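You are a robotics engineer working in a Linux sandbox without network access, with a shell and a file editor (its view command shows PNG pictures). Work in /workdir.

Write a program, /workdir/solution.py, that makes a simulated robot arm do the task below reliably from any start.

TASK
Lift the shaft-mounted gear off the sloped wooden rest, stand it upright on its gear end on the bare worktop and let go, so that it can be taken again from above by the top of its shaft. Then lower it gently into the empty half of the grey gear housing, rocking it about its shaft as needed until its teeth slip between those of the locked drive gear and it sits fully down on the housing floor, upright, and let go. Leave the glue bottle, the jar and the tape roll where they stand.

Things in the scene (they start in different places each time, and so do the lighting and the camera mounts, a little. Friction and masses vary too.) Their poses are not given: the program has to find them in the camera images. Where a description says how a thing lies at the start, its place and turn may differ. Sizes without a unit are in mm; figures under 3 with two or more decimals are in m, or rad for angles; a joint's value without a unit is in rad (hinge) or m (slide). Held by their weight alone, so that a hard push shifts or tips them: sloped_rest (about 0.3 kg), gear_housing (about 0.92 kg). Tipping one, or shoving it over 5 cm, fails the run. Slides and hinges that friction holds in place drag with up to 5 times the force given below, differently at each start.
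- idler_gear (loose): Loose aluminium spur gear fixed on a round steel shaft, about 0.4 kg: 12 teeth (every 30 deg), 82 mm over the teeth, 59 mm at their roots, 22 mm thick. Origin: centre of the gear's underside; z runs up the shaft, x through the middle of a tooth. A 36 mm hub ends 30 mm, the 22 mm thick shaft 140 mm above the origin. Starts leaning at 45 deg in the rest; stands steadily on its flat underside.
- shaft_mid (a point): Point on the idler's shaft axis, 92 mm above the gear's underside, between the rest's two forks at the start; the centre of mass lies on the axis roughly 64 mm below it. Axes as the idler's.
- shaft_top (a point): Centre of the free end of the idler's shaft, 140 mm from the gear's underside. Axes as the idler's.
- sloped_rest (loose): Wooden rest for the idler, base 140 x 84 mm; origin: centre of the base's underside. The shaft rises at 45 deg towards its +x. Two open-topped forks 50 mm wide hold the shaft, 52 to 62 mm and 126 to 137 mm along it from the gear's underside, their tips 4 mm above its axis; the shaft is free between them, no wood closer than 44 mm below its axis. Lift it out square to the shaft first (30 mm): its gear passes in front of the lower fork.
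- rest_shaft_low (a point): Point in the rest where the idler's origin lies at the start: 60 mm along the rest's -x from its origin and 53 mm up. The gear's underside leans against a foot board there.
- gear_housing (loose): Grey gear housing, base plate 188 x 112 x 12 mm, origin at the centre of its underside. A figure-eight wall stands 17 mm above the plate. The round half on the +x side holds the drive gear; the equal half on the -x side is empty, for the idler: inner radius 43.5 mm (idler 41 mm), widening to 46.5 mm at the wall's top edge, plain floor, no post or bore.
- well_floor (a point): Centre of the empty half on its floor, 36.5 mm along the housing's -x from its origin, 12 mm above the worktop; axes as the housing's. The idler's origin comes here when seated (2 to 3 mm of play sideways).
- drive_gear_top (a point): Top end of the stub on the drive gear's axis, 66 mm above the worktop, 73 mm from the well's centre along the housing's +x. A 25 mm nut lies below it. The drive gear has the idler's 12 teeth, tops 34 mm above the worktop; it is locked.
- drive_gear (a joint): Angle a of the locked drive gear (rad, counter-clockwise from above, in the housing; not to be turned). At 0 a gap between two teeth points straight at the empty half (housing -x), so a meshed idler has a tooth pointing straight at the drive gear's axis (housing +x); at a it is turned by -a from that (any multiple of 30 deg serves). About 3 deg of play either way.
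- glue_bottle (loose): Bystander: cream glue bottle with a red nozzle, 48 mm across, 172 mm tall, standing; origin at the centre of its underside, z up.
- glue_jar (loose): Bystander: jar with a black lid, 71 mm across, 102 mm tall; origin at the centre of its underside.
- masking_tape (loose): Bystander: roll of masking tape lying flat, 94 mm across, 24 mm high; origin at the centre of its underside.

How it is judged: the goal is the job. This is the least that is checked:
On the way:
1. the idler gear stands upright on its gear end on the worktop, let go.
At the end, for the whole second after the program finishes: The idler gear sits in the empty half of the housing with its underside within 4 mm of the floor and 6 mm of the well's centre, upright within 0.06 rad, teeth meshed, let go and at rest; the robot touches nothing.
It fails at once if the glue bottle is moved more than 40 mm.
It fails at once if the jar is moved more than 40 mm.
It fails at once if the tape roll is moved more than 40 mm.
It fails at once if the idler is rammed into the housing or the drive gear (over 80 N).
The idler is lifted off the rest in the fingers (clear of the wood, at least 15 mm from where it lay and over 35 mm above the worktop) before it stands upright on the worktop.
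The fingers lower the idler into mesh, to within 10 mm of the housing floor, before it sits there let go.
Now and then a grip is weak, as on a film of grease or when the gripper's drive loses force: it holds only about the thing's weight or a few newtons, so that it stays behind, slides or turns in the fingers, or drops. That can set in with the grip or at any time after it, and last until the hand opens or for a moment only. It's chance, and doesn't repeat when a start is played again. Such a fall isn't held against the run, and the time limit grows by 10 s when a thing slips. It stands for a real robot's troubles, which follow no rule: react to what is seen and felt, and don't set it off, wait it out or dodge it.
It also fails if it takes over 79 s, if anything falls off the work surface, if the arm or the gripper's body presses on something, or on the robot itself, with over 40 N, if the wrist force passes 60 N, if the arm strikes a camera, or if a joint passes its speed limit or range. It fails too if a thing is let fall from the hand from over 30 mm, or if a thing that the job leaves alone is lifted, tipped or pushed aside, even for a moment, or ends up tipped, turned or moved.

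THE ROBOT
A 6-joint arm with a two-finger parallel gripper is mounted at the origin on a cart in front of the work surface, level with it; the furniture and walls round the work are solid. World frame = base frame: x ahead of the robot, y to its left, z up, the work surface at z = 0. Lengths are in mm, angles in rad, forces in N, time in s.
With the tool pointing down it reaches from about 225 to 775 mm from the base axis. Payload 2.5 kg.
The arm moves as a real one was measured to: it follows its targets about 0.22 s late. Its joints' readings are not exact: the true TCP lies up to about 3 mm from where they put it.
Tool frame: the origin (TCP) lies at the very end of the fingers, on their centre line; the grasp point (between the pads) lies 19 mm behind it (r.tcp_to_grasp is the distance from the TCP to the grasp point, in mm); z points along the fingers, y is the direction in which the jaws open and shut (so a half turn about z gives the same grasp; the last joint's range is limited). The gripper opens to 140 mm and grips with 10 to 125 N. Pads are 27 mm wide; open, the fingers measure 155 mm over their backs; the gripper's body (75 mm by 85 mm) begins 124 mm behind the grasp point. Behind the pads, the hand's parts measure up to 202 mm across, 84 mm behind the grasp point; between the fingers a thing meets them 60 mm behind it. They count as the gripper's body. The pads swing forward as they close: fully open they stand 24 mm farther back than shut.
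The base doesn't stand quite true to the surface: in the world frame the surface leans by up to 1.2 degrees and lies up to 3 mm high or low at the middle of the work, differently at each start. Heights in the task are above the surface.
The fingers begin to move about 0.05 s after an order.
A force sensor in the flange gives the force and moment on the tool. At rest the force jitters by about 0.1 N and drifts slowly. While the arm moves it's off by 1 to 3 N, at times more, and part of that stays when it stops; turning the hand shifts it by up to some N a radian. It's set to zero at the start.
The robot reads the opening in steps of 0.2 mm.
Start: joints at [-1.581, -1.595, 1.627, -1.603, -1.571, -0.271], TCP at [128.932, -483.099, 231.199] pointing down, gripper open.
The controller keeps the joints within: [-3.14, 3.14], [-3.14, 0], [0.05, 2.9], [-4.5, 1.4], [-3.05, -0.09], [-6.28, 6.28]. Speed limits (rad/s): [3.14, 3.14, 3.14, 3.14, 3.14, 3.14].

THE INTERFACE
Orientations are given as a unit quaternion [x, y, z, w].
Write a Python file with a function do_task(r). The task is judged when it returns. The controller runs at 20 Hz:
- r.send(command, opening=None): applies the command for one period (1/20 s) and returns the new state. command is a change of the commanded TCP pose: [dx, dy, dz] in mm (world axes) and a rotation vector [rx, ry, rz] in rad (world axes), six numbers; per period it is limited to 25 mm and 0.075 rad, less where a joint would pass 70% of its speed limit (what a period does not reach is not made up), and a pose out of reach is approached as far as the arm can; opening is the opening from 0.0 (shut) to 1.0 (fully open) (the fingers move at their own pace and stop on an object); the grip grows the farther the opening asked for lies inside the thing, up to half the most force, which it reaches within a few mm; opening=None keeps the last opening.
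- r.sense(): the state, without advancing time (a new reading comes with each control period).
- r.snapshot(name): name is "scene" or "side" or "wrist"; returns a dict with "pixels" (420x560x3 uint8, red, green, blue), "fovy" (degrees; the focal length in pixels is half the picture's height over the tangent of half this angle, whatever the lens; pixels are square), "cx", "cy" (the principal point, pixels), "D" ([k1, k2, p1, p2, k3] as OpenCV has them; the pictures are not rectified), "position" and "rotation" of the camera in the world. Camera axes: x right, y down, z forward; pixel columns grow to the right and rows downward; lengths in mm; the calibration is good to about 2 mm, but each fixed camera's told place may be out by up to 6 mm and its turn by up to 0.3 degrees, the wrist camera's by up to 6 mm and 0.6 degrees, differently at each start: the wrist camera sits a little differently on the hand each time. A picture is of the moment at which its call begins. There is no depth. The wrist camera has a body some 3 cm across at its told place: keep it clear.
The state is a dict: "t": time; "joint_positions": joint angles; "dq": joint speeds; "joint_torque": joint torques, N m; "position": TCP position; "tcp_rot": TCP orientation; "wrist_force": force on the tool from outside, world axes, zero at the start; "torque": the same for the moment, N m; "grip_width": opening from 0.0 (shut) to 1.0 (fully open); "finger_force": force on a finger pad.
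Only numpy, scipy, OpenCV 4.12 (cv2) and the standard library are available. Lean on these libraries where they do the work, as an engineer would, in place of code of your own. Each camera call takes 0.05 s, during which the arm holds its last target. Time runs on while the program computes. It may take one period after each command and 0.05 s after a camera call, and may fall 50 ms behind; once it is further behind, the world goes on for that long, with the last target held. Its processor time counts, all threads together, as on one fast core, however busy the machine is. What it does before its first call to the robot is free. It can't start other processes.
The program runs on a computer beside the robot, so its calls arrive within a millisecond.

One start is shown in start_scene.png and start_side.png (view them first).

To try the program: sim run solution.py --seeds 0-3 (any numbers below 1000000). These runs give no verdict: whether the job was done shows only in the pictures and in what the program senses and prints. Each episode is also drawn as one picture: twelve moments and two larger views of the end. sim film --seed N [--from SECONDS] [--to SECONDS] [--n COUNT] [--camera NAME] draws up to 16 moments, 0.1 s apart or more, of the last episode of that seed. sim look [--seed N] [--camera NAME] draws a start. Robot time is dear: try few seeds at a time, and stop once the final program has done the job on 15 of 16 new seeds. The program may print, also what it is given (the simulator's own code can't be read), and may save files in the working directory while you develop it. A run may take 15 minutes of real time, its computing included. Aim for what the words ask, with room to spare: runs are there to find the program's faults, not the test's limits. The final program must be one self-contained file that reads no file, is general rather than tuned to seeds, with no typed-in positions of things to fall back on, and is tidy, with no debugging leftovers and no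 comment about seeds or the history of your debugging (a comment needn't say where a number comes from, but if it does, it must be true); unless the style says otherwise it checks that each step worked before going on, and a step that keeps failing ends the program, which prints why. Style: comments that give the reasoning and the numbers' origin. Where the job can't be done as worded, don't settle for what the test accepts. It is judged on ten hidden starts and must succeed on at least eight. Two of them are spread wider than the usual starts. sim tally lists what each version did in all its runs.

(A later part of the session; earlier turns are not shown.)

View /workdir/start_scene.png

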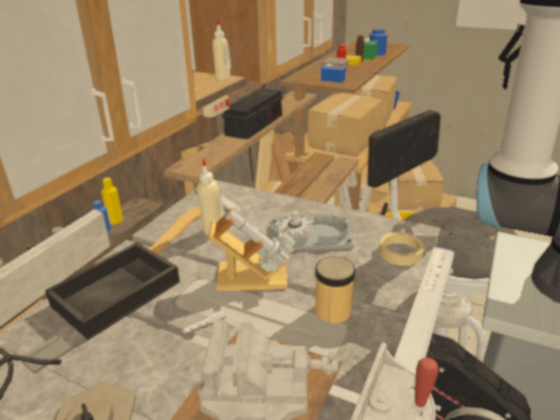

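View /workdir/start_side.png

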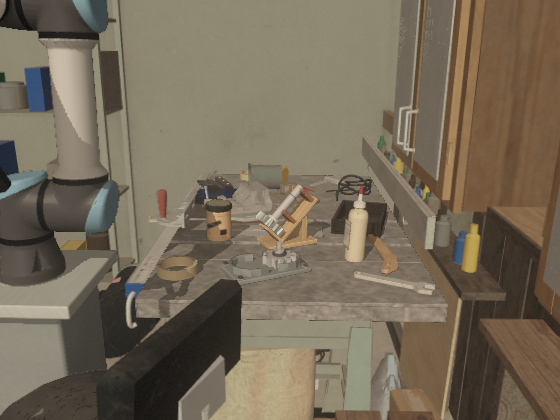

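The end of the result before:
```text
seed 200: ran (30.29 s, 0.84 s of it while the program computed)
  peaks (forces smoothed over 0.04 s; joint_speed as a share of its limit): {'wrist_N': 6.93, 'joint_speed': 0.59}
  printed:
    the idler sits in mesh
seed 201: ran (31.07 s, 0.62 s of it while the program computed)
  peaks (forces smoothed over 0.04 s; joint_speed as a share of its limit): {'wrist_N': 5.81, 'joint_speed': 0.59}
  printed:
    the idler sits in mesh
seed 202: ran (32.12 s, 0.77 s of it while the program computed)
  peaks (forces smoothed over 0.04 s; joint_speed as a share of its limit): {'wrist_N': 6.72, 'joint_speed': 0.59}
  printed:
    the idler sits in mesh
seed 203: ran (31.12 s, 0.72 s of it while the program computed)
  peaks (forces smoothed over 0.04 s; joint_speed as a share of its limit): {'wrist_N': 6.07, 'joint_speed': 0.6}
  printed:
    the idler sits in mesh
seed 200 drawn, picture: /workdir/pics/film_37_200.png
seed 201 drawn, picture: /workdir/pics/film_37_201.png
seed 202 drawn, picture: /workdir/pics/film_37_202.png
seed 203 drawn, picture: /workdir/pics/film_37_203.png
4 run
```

```bash
cd /workdir && cat > sheet.py <<'EOF'
import sys,glob,cv2,numpy as np,os
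rows=[]
for s in sys.argv[1:]:
    im=cv2.imread(max(glob.glob(f'pics/film_*_{s}.png'),key=os.path.getmtime))
    mid=np.vstack([im[225:450,300:600],im[225:450,600:900]])
    row=np.hstack([mid,im[675:1125,100:500],cv2.resize(im[825:1050,750:1075],(650,450),interpolation=cv2.INTER_CUBIC)])
    cv2.putText(row,s,(310,40),0,1,(0,255,255),2);rows.append(row)
cv2.imwrite('sheet.png',np.vstack(rows))
EOF
python3 sheet.py 200 201 202 203
```

View /workdir/sheet.png

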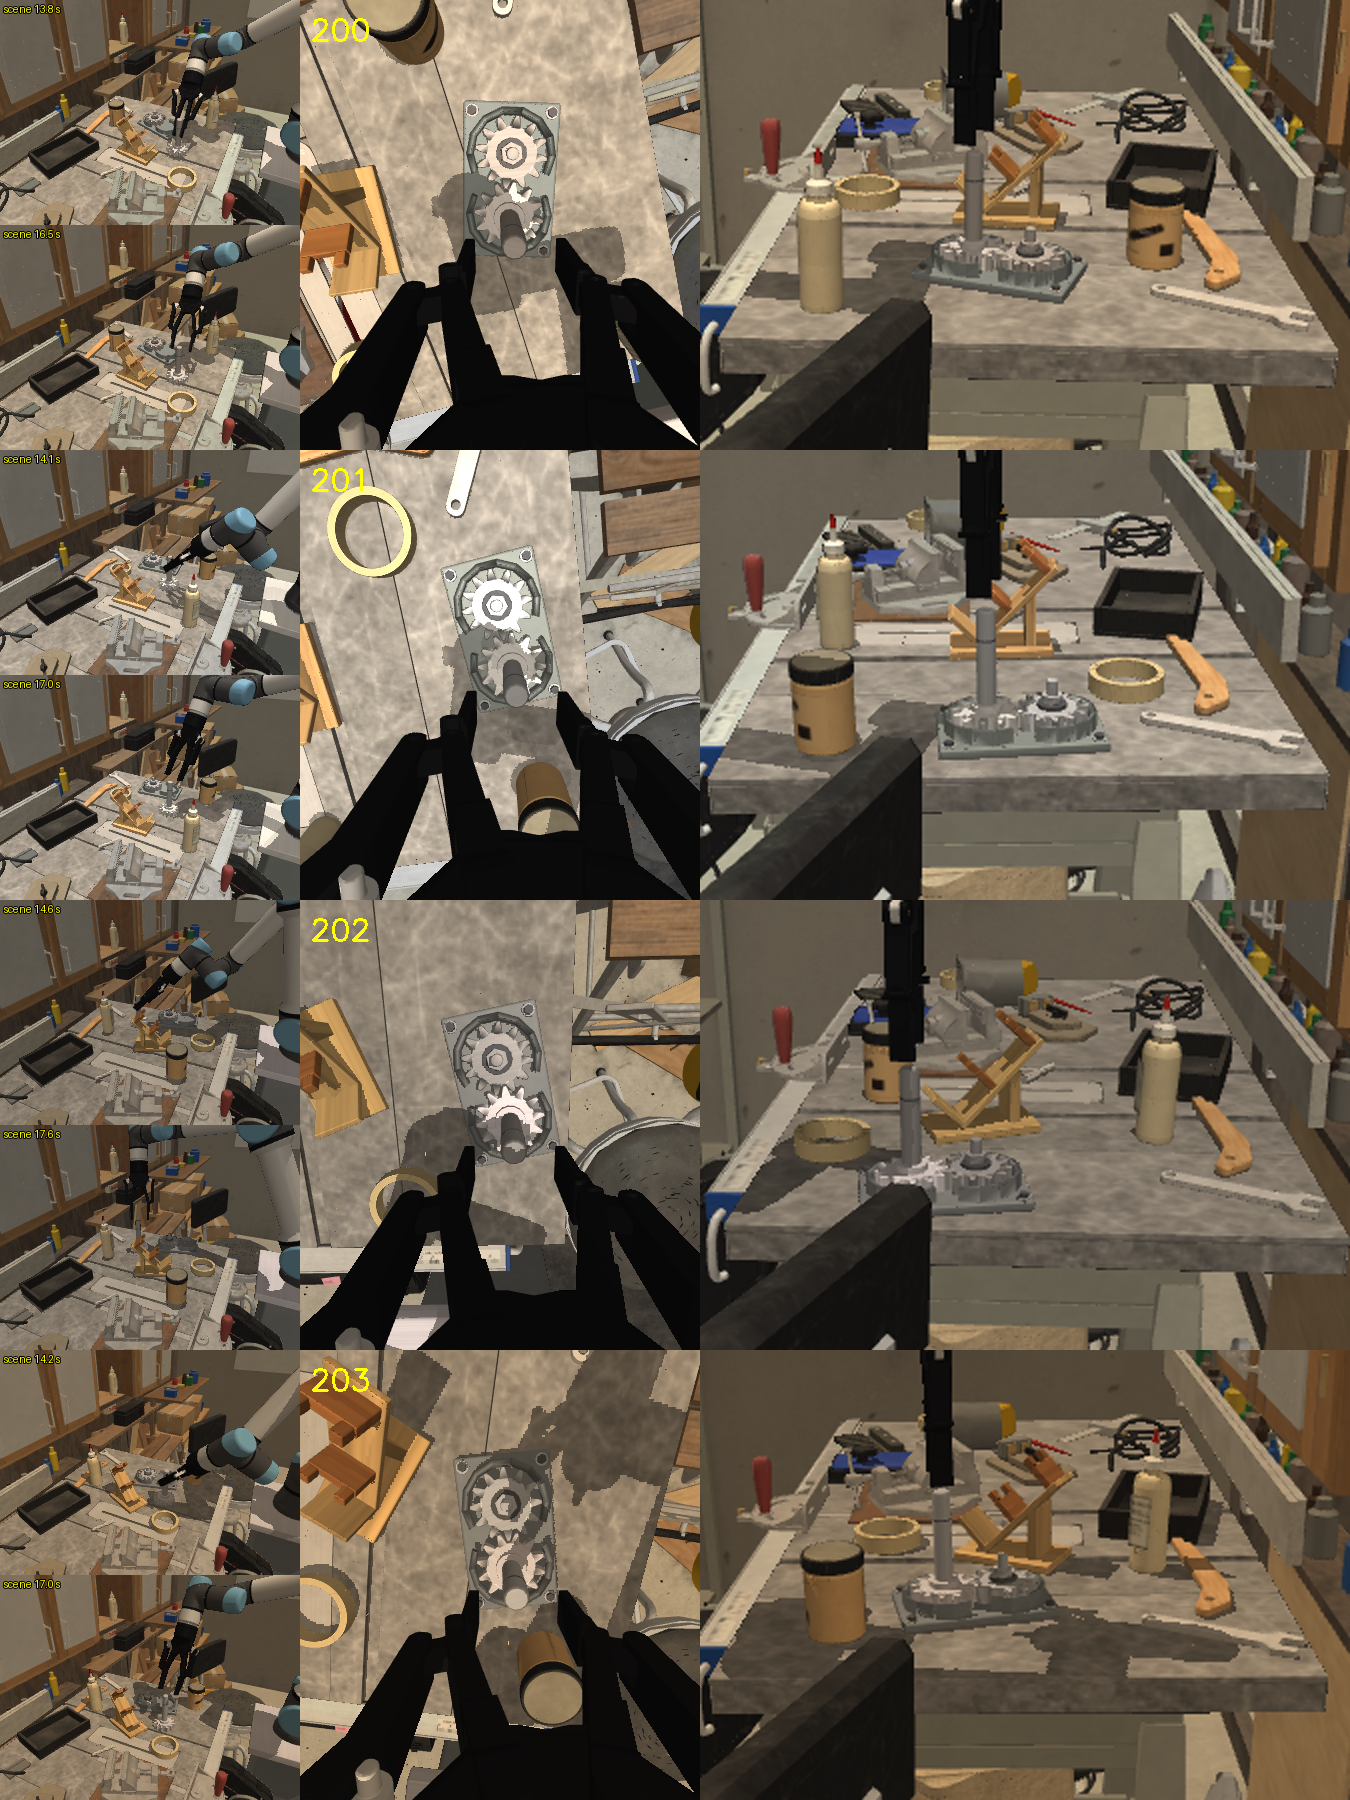

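```bash
cd /workdir && sim run solution.py --seeds 204-207; python3 sheet.py 204 205 206 207; sim tally | tail -1
```

View /workdir/sheet.png

```text
seed 204: ran (32.02 s, 1.22 s of it while the program computed)
  peaks (forces smoothed over 0.04 s; joint_speed as a share of its limit): {'wrist_N': 4.55, 'joint_speed': 0.59}
  printed:
    the idler sits in mesh
seed 205: ran (31.54 s, 0.64 s of it while the program computed)
  peaks (forces smoothed over 0.04 s; joint_speed as a share of its limit): {'wrist_N': 7.18, 'joint_speed': 0.59}
  printed:
    the idler sits in mesh
seed 206: ran (32.52 s, 0.97 s of it while the program computed)
  peaks (forces smoothed over 0.04 s; joint_speed as a share of its limit): {'wrist_N': 5.95, 'joint_speed': 0.59}
  printed:
    the idler sits in mesh
seed 207: ran (31.15 s, 0.9 s of it while the program computed)
  peaks (forces smoothed over 0.04 s; joint_speed as a share of its limit): {'wrist_N': 6.26, 'joint_speed': 0.59}
  printed:
    the idler sits in mesh
seed 204 drawn, picture: /workdir/pics/film_41_204.png
seed 205 drawn, picture: /workdir/pics/film_41_205.png
seed 206 drawn, picture: /workdir/pics/film_41_206.png
seed 207 drawn, picture: /workdir/pics/film_41_207.png
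4 run
version 19, solution.py as it stands: 8 runs, on seeds 200-207; peak wrist force 7 N, highest fall 0 mm, largest shift of a thing to be left alone 2 mm
```

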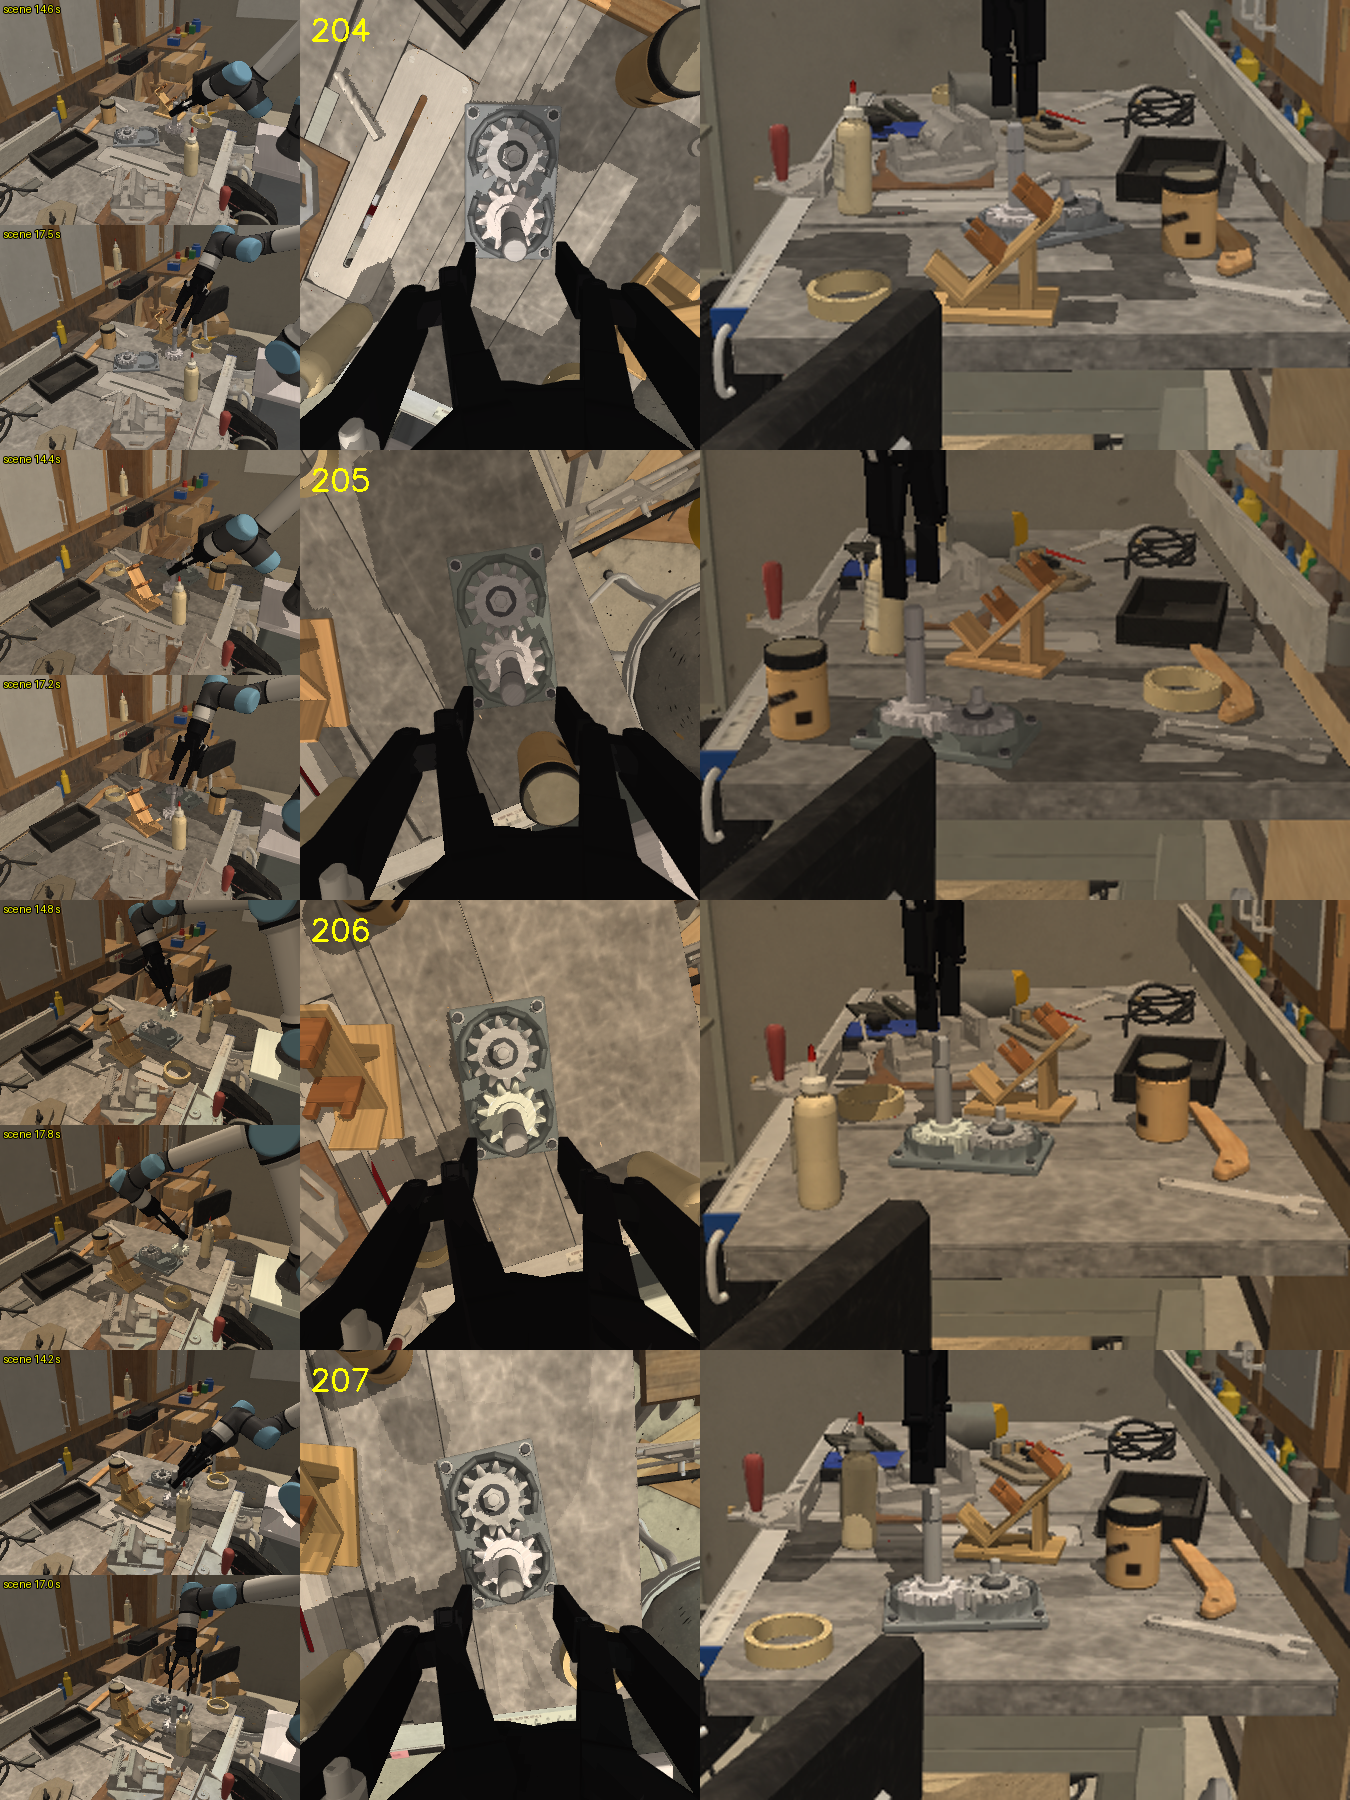

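```bash
cd /workdir && sim run solution.py --seeds 208-211; python3 sheet.py 208 209 210 211; sim tally | tail -1
```

View /workdir/sheet.png

```text
seed 208: ran (32.86 s, 0.61 s of it while the program computed)
  peaks (forces smoothed over 0.04 s; joint_speed as a share of its limit): {'wrist_N': 9.0, 'joint_speed': 0.59}
  printed:
    the idler sits in mesh
seed 209: ran (30.51 s, 0.41 s of it while the program computed)
  peaks (forces smoothed over 0.04 s; joint_speed as a share of its limit): {'wrist_N': 6.2, 'joint_speed': 0.59}
  printed:
    the idler sits in mesh
seed 210: ran (30.57 s, 0.92 s of it while the program computed)
  peaks (forces smoothed over 0.04 s; joint_speed as a share of its limit): {'wrist_N': 8.08, 'joint_speed': 0.59}
  printed:
    the idler sits in mesh
seed 211: ran (32.78 s, 1.28 s of it while the program computed)
  peaks (forces smoothed over 0.04 s; joint_speed as a share of its limit): {'wrist_N': 5.3, 'joint_speed': 0.6}
  printed:
    the idler sits in mesh
seed 208 drawn, picture: /workdir/pics/film_45_208.png
seed 209 drawn, picture: /workdir/pics/film_45_209.png
seed 210 drawn, picture: /workdir/pics/film_45_210.png
seed 211 drawn, picture: /workdir/pics/film_45_211.png
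4 run
version 19, solution.py as it stands: 12 runs, on seeds 200-211; peak wrist force 9 N, highest fall 0 mm, largest shift of a thing to be left alone 2 mm
```

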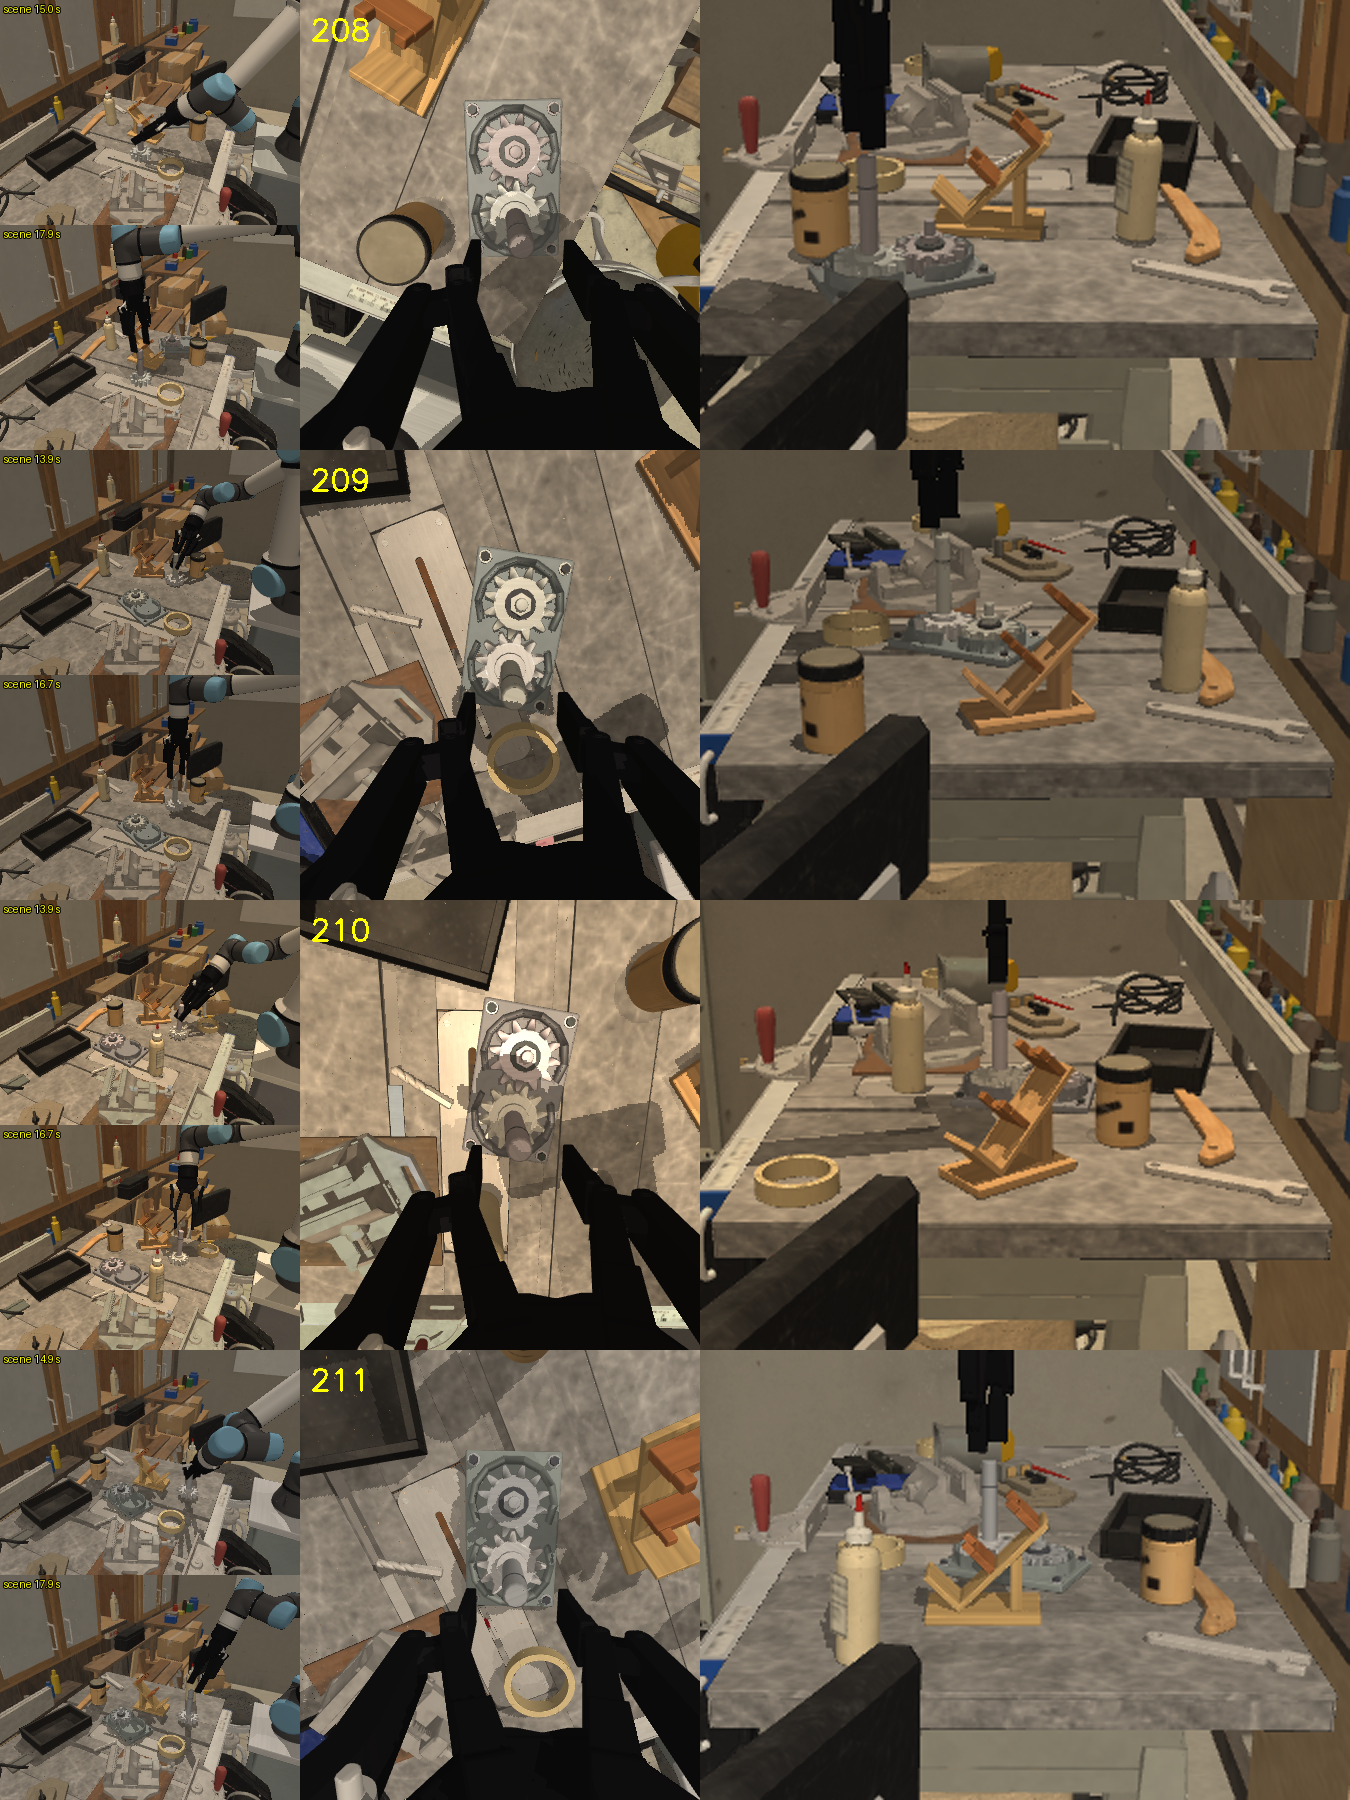

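```bash
cd /workdir && sim film --seed 208 --from 17 --to 20.5 --n 4 --camera wrist; sim run solution.py --seeds 212-215; python3 sheet.py 212 213 214 215; sim tally | tail -1; cp $(ls -t pics/part_*_208.png | head -1) p208.png
```

View /workdir/p208.png

View /workdir/sheet.png

```text
picture: /workdir/pics/part_3_208.png
seed 212: ran (35.52 s, 0.82 s of it while the program computed)
  peaks (forces smoothed over 0.04 s; joint_speed as a share of its limit): {'wrist_N': 11.81, 'joint_speed': 0.59}
  printed:
    21.0 s: the idler has moved in the fingers
    the idler sits in mesh
seed 213: ran (32.81 s, 0.51 s of it while the program computed)
  peaks (forces smoothed over 0.04 s; joint_speed as a share of its limit): {'wrist_N': 5.91, 'joint_speed': 0.6}
  printed:
    the idler sits in mesh
seed 214: ran (31.62 s, 0.78 s of it while the program computed)
  peaks (forces smoothed over 0.04 s; joint_speed as a share of its limit): {'wrist_N': 9.47, 'joint_speed': 0.59}
  printed:
    the idler sits in mesh
seed 215: ran (31.02 s, 0.78 s of it while the program computed)
  peaks (forces smoothed over 0.04 s; joint_speed as a share of its limit): {'wrist_N': 7.69, 'joint_speed': 0.59}
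  printed:
    the idler sits in mesh
seed 212 drawn, picture: /workdir/pics/film_49_212.png
seed 213 drawn, picture: /workdir/pics/film_49_213.png
seed 214 drawn, picture: /workdir/pics/film_49_214.png
seed 215 drawn, picture: /workdir/pics/film_49_215.png
4 run
version 19, solution.py as it stands: 16 runs, on seeds 200-215; peak wrist force 12 N, highest fall 0 mm, largest shift of a thing to be left alone 2 mm
```

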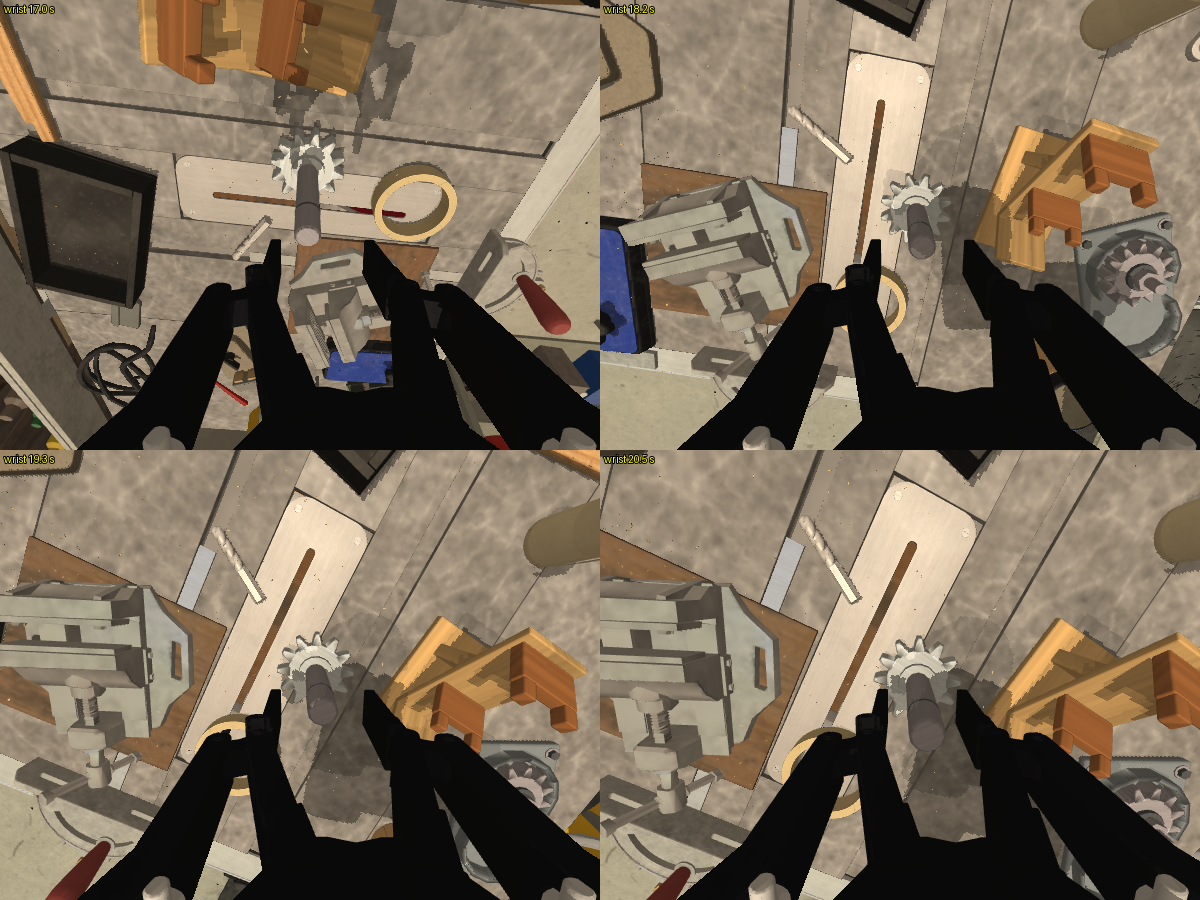

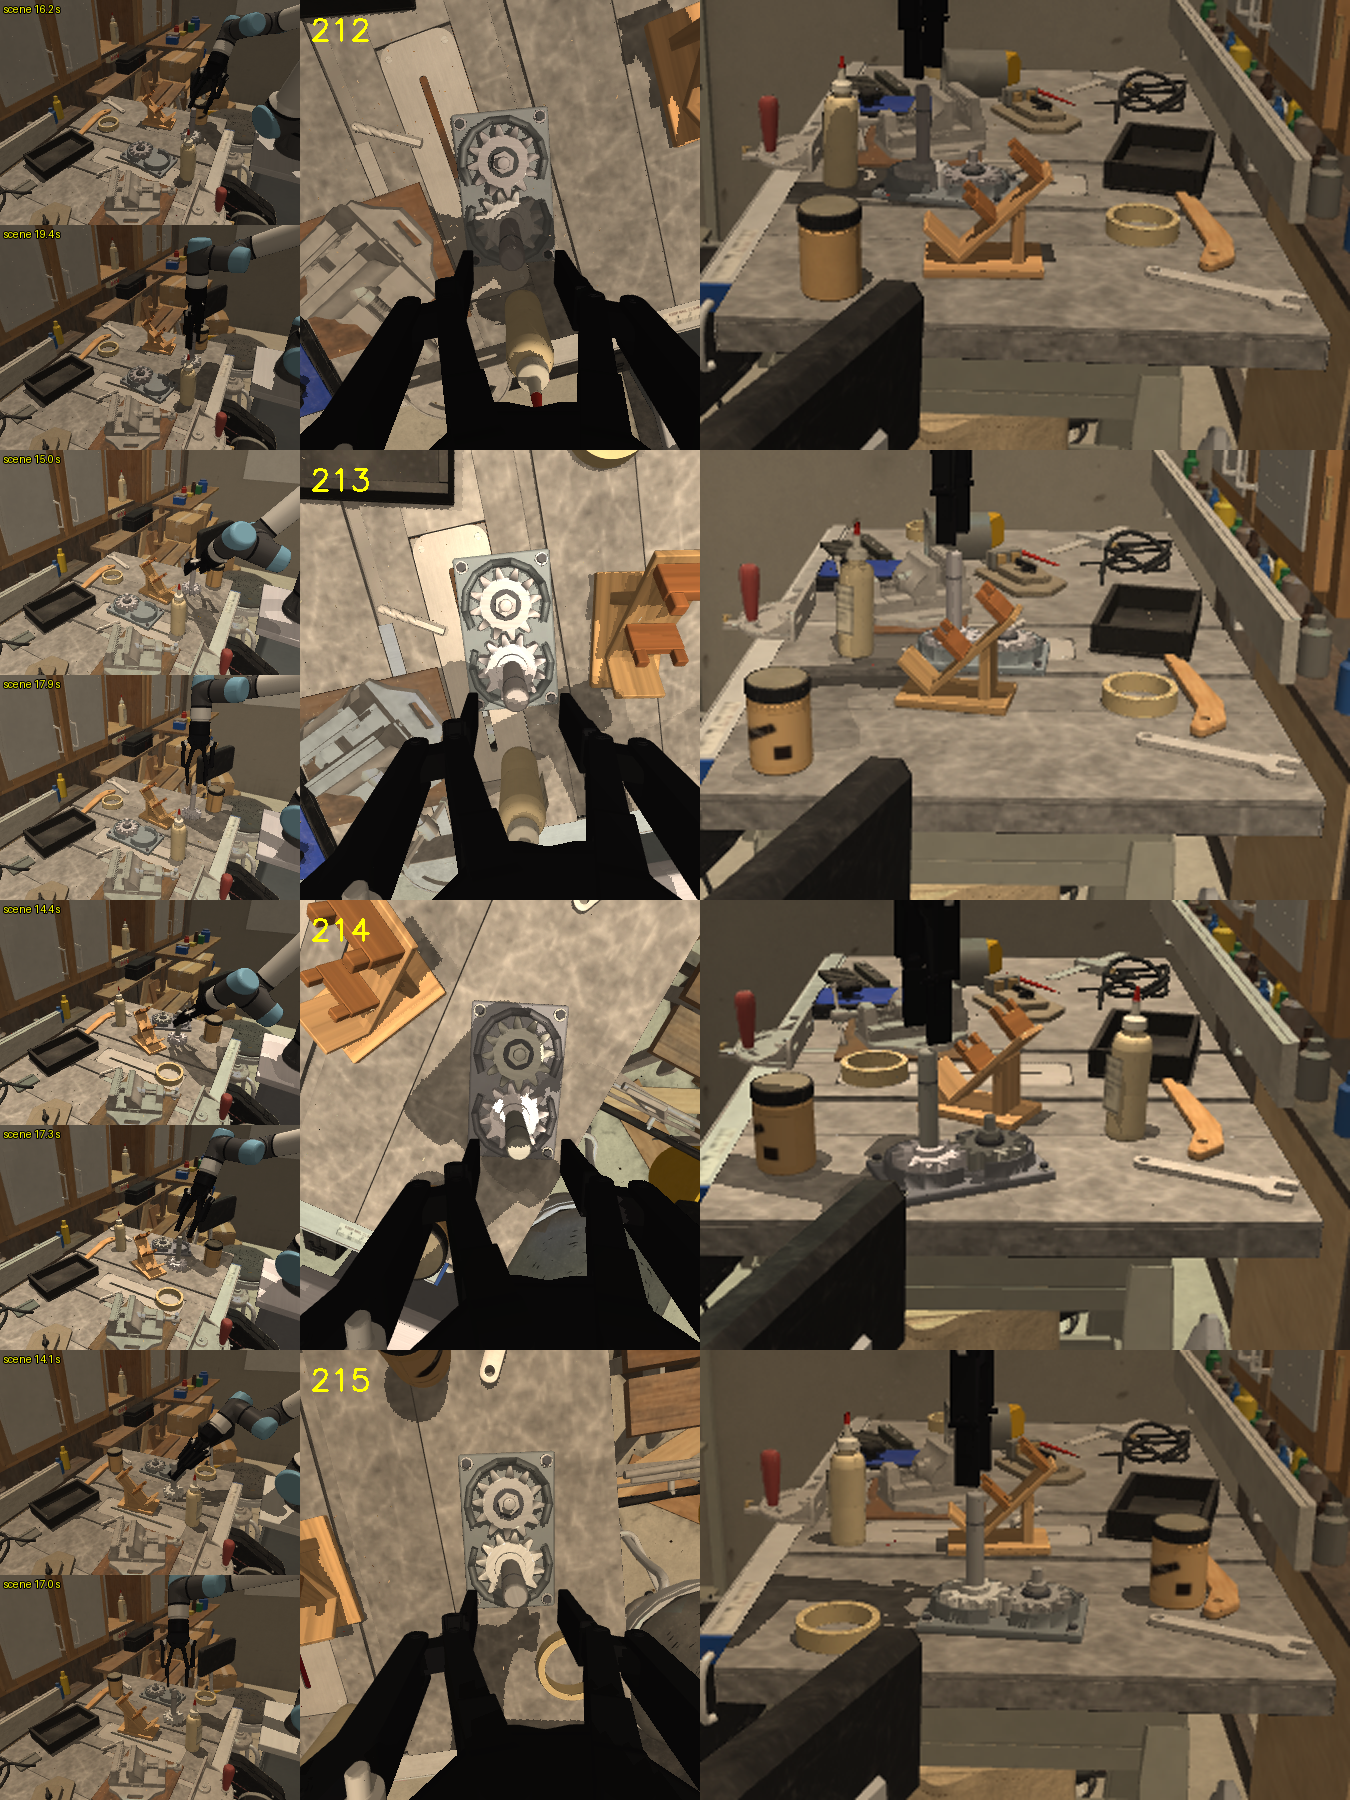

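```bash
cd /workdir && wc -l solution.py; grep -nE "open\(|pickle|seed|debug|TODO|imwrite|print\(|^import|^from" solution.py; sim tally | tail -5
```

```text
1479 solution.py
9:import itertools
10:from collections import namedtuple
12:import cv2
13:import numpy as np
14:from scipy import ndimage, optimize
15:from scipy.spatial.transform import Rotation, Slerp
1469:                print(f"{self.arm.state['t']:.1f} s: {setback}")
1477:        print("the idler sits in mesh")
1479:        print(f"stopped: {failure}")
version 15, inj.py: 1 runs, on seeds 27; peak wrist force 16 N, highest fall 1 mm, largest shift of a thing to be left alone 1 mm
version 16, solution.py: 4 runs, on seeds 100-103; peak wrist force 12 N, highest fall 0 mm, largest shift of a thing to be left alone 1 mm
version 17, solution.py: 4 runs, on seeds 104-107; peak wrist force 38 N, highest fall 1 mm, largest shift of a thing to be left alone 1 mm
version 18, inj.py: 1 runs, on seeds 105; peak wrist force 12 N, highest fall 0 mm, largest shift of a thing to be left alone 1 mm
version 19, solution.py as it stands: 16 runs, on seeds 200-215; peak wrist force 12 N, highest fall 0 mm, largest shift of a thing to be left alone 2 mm
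```

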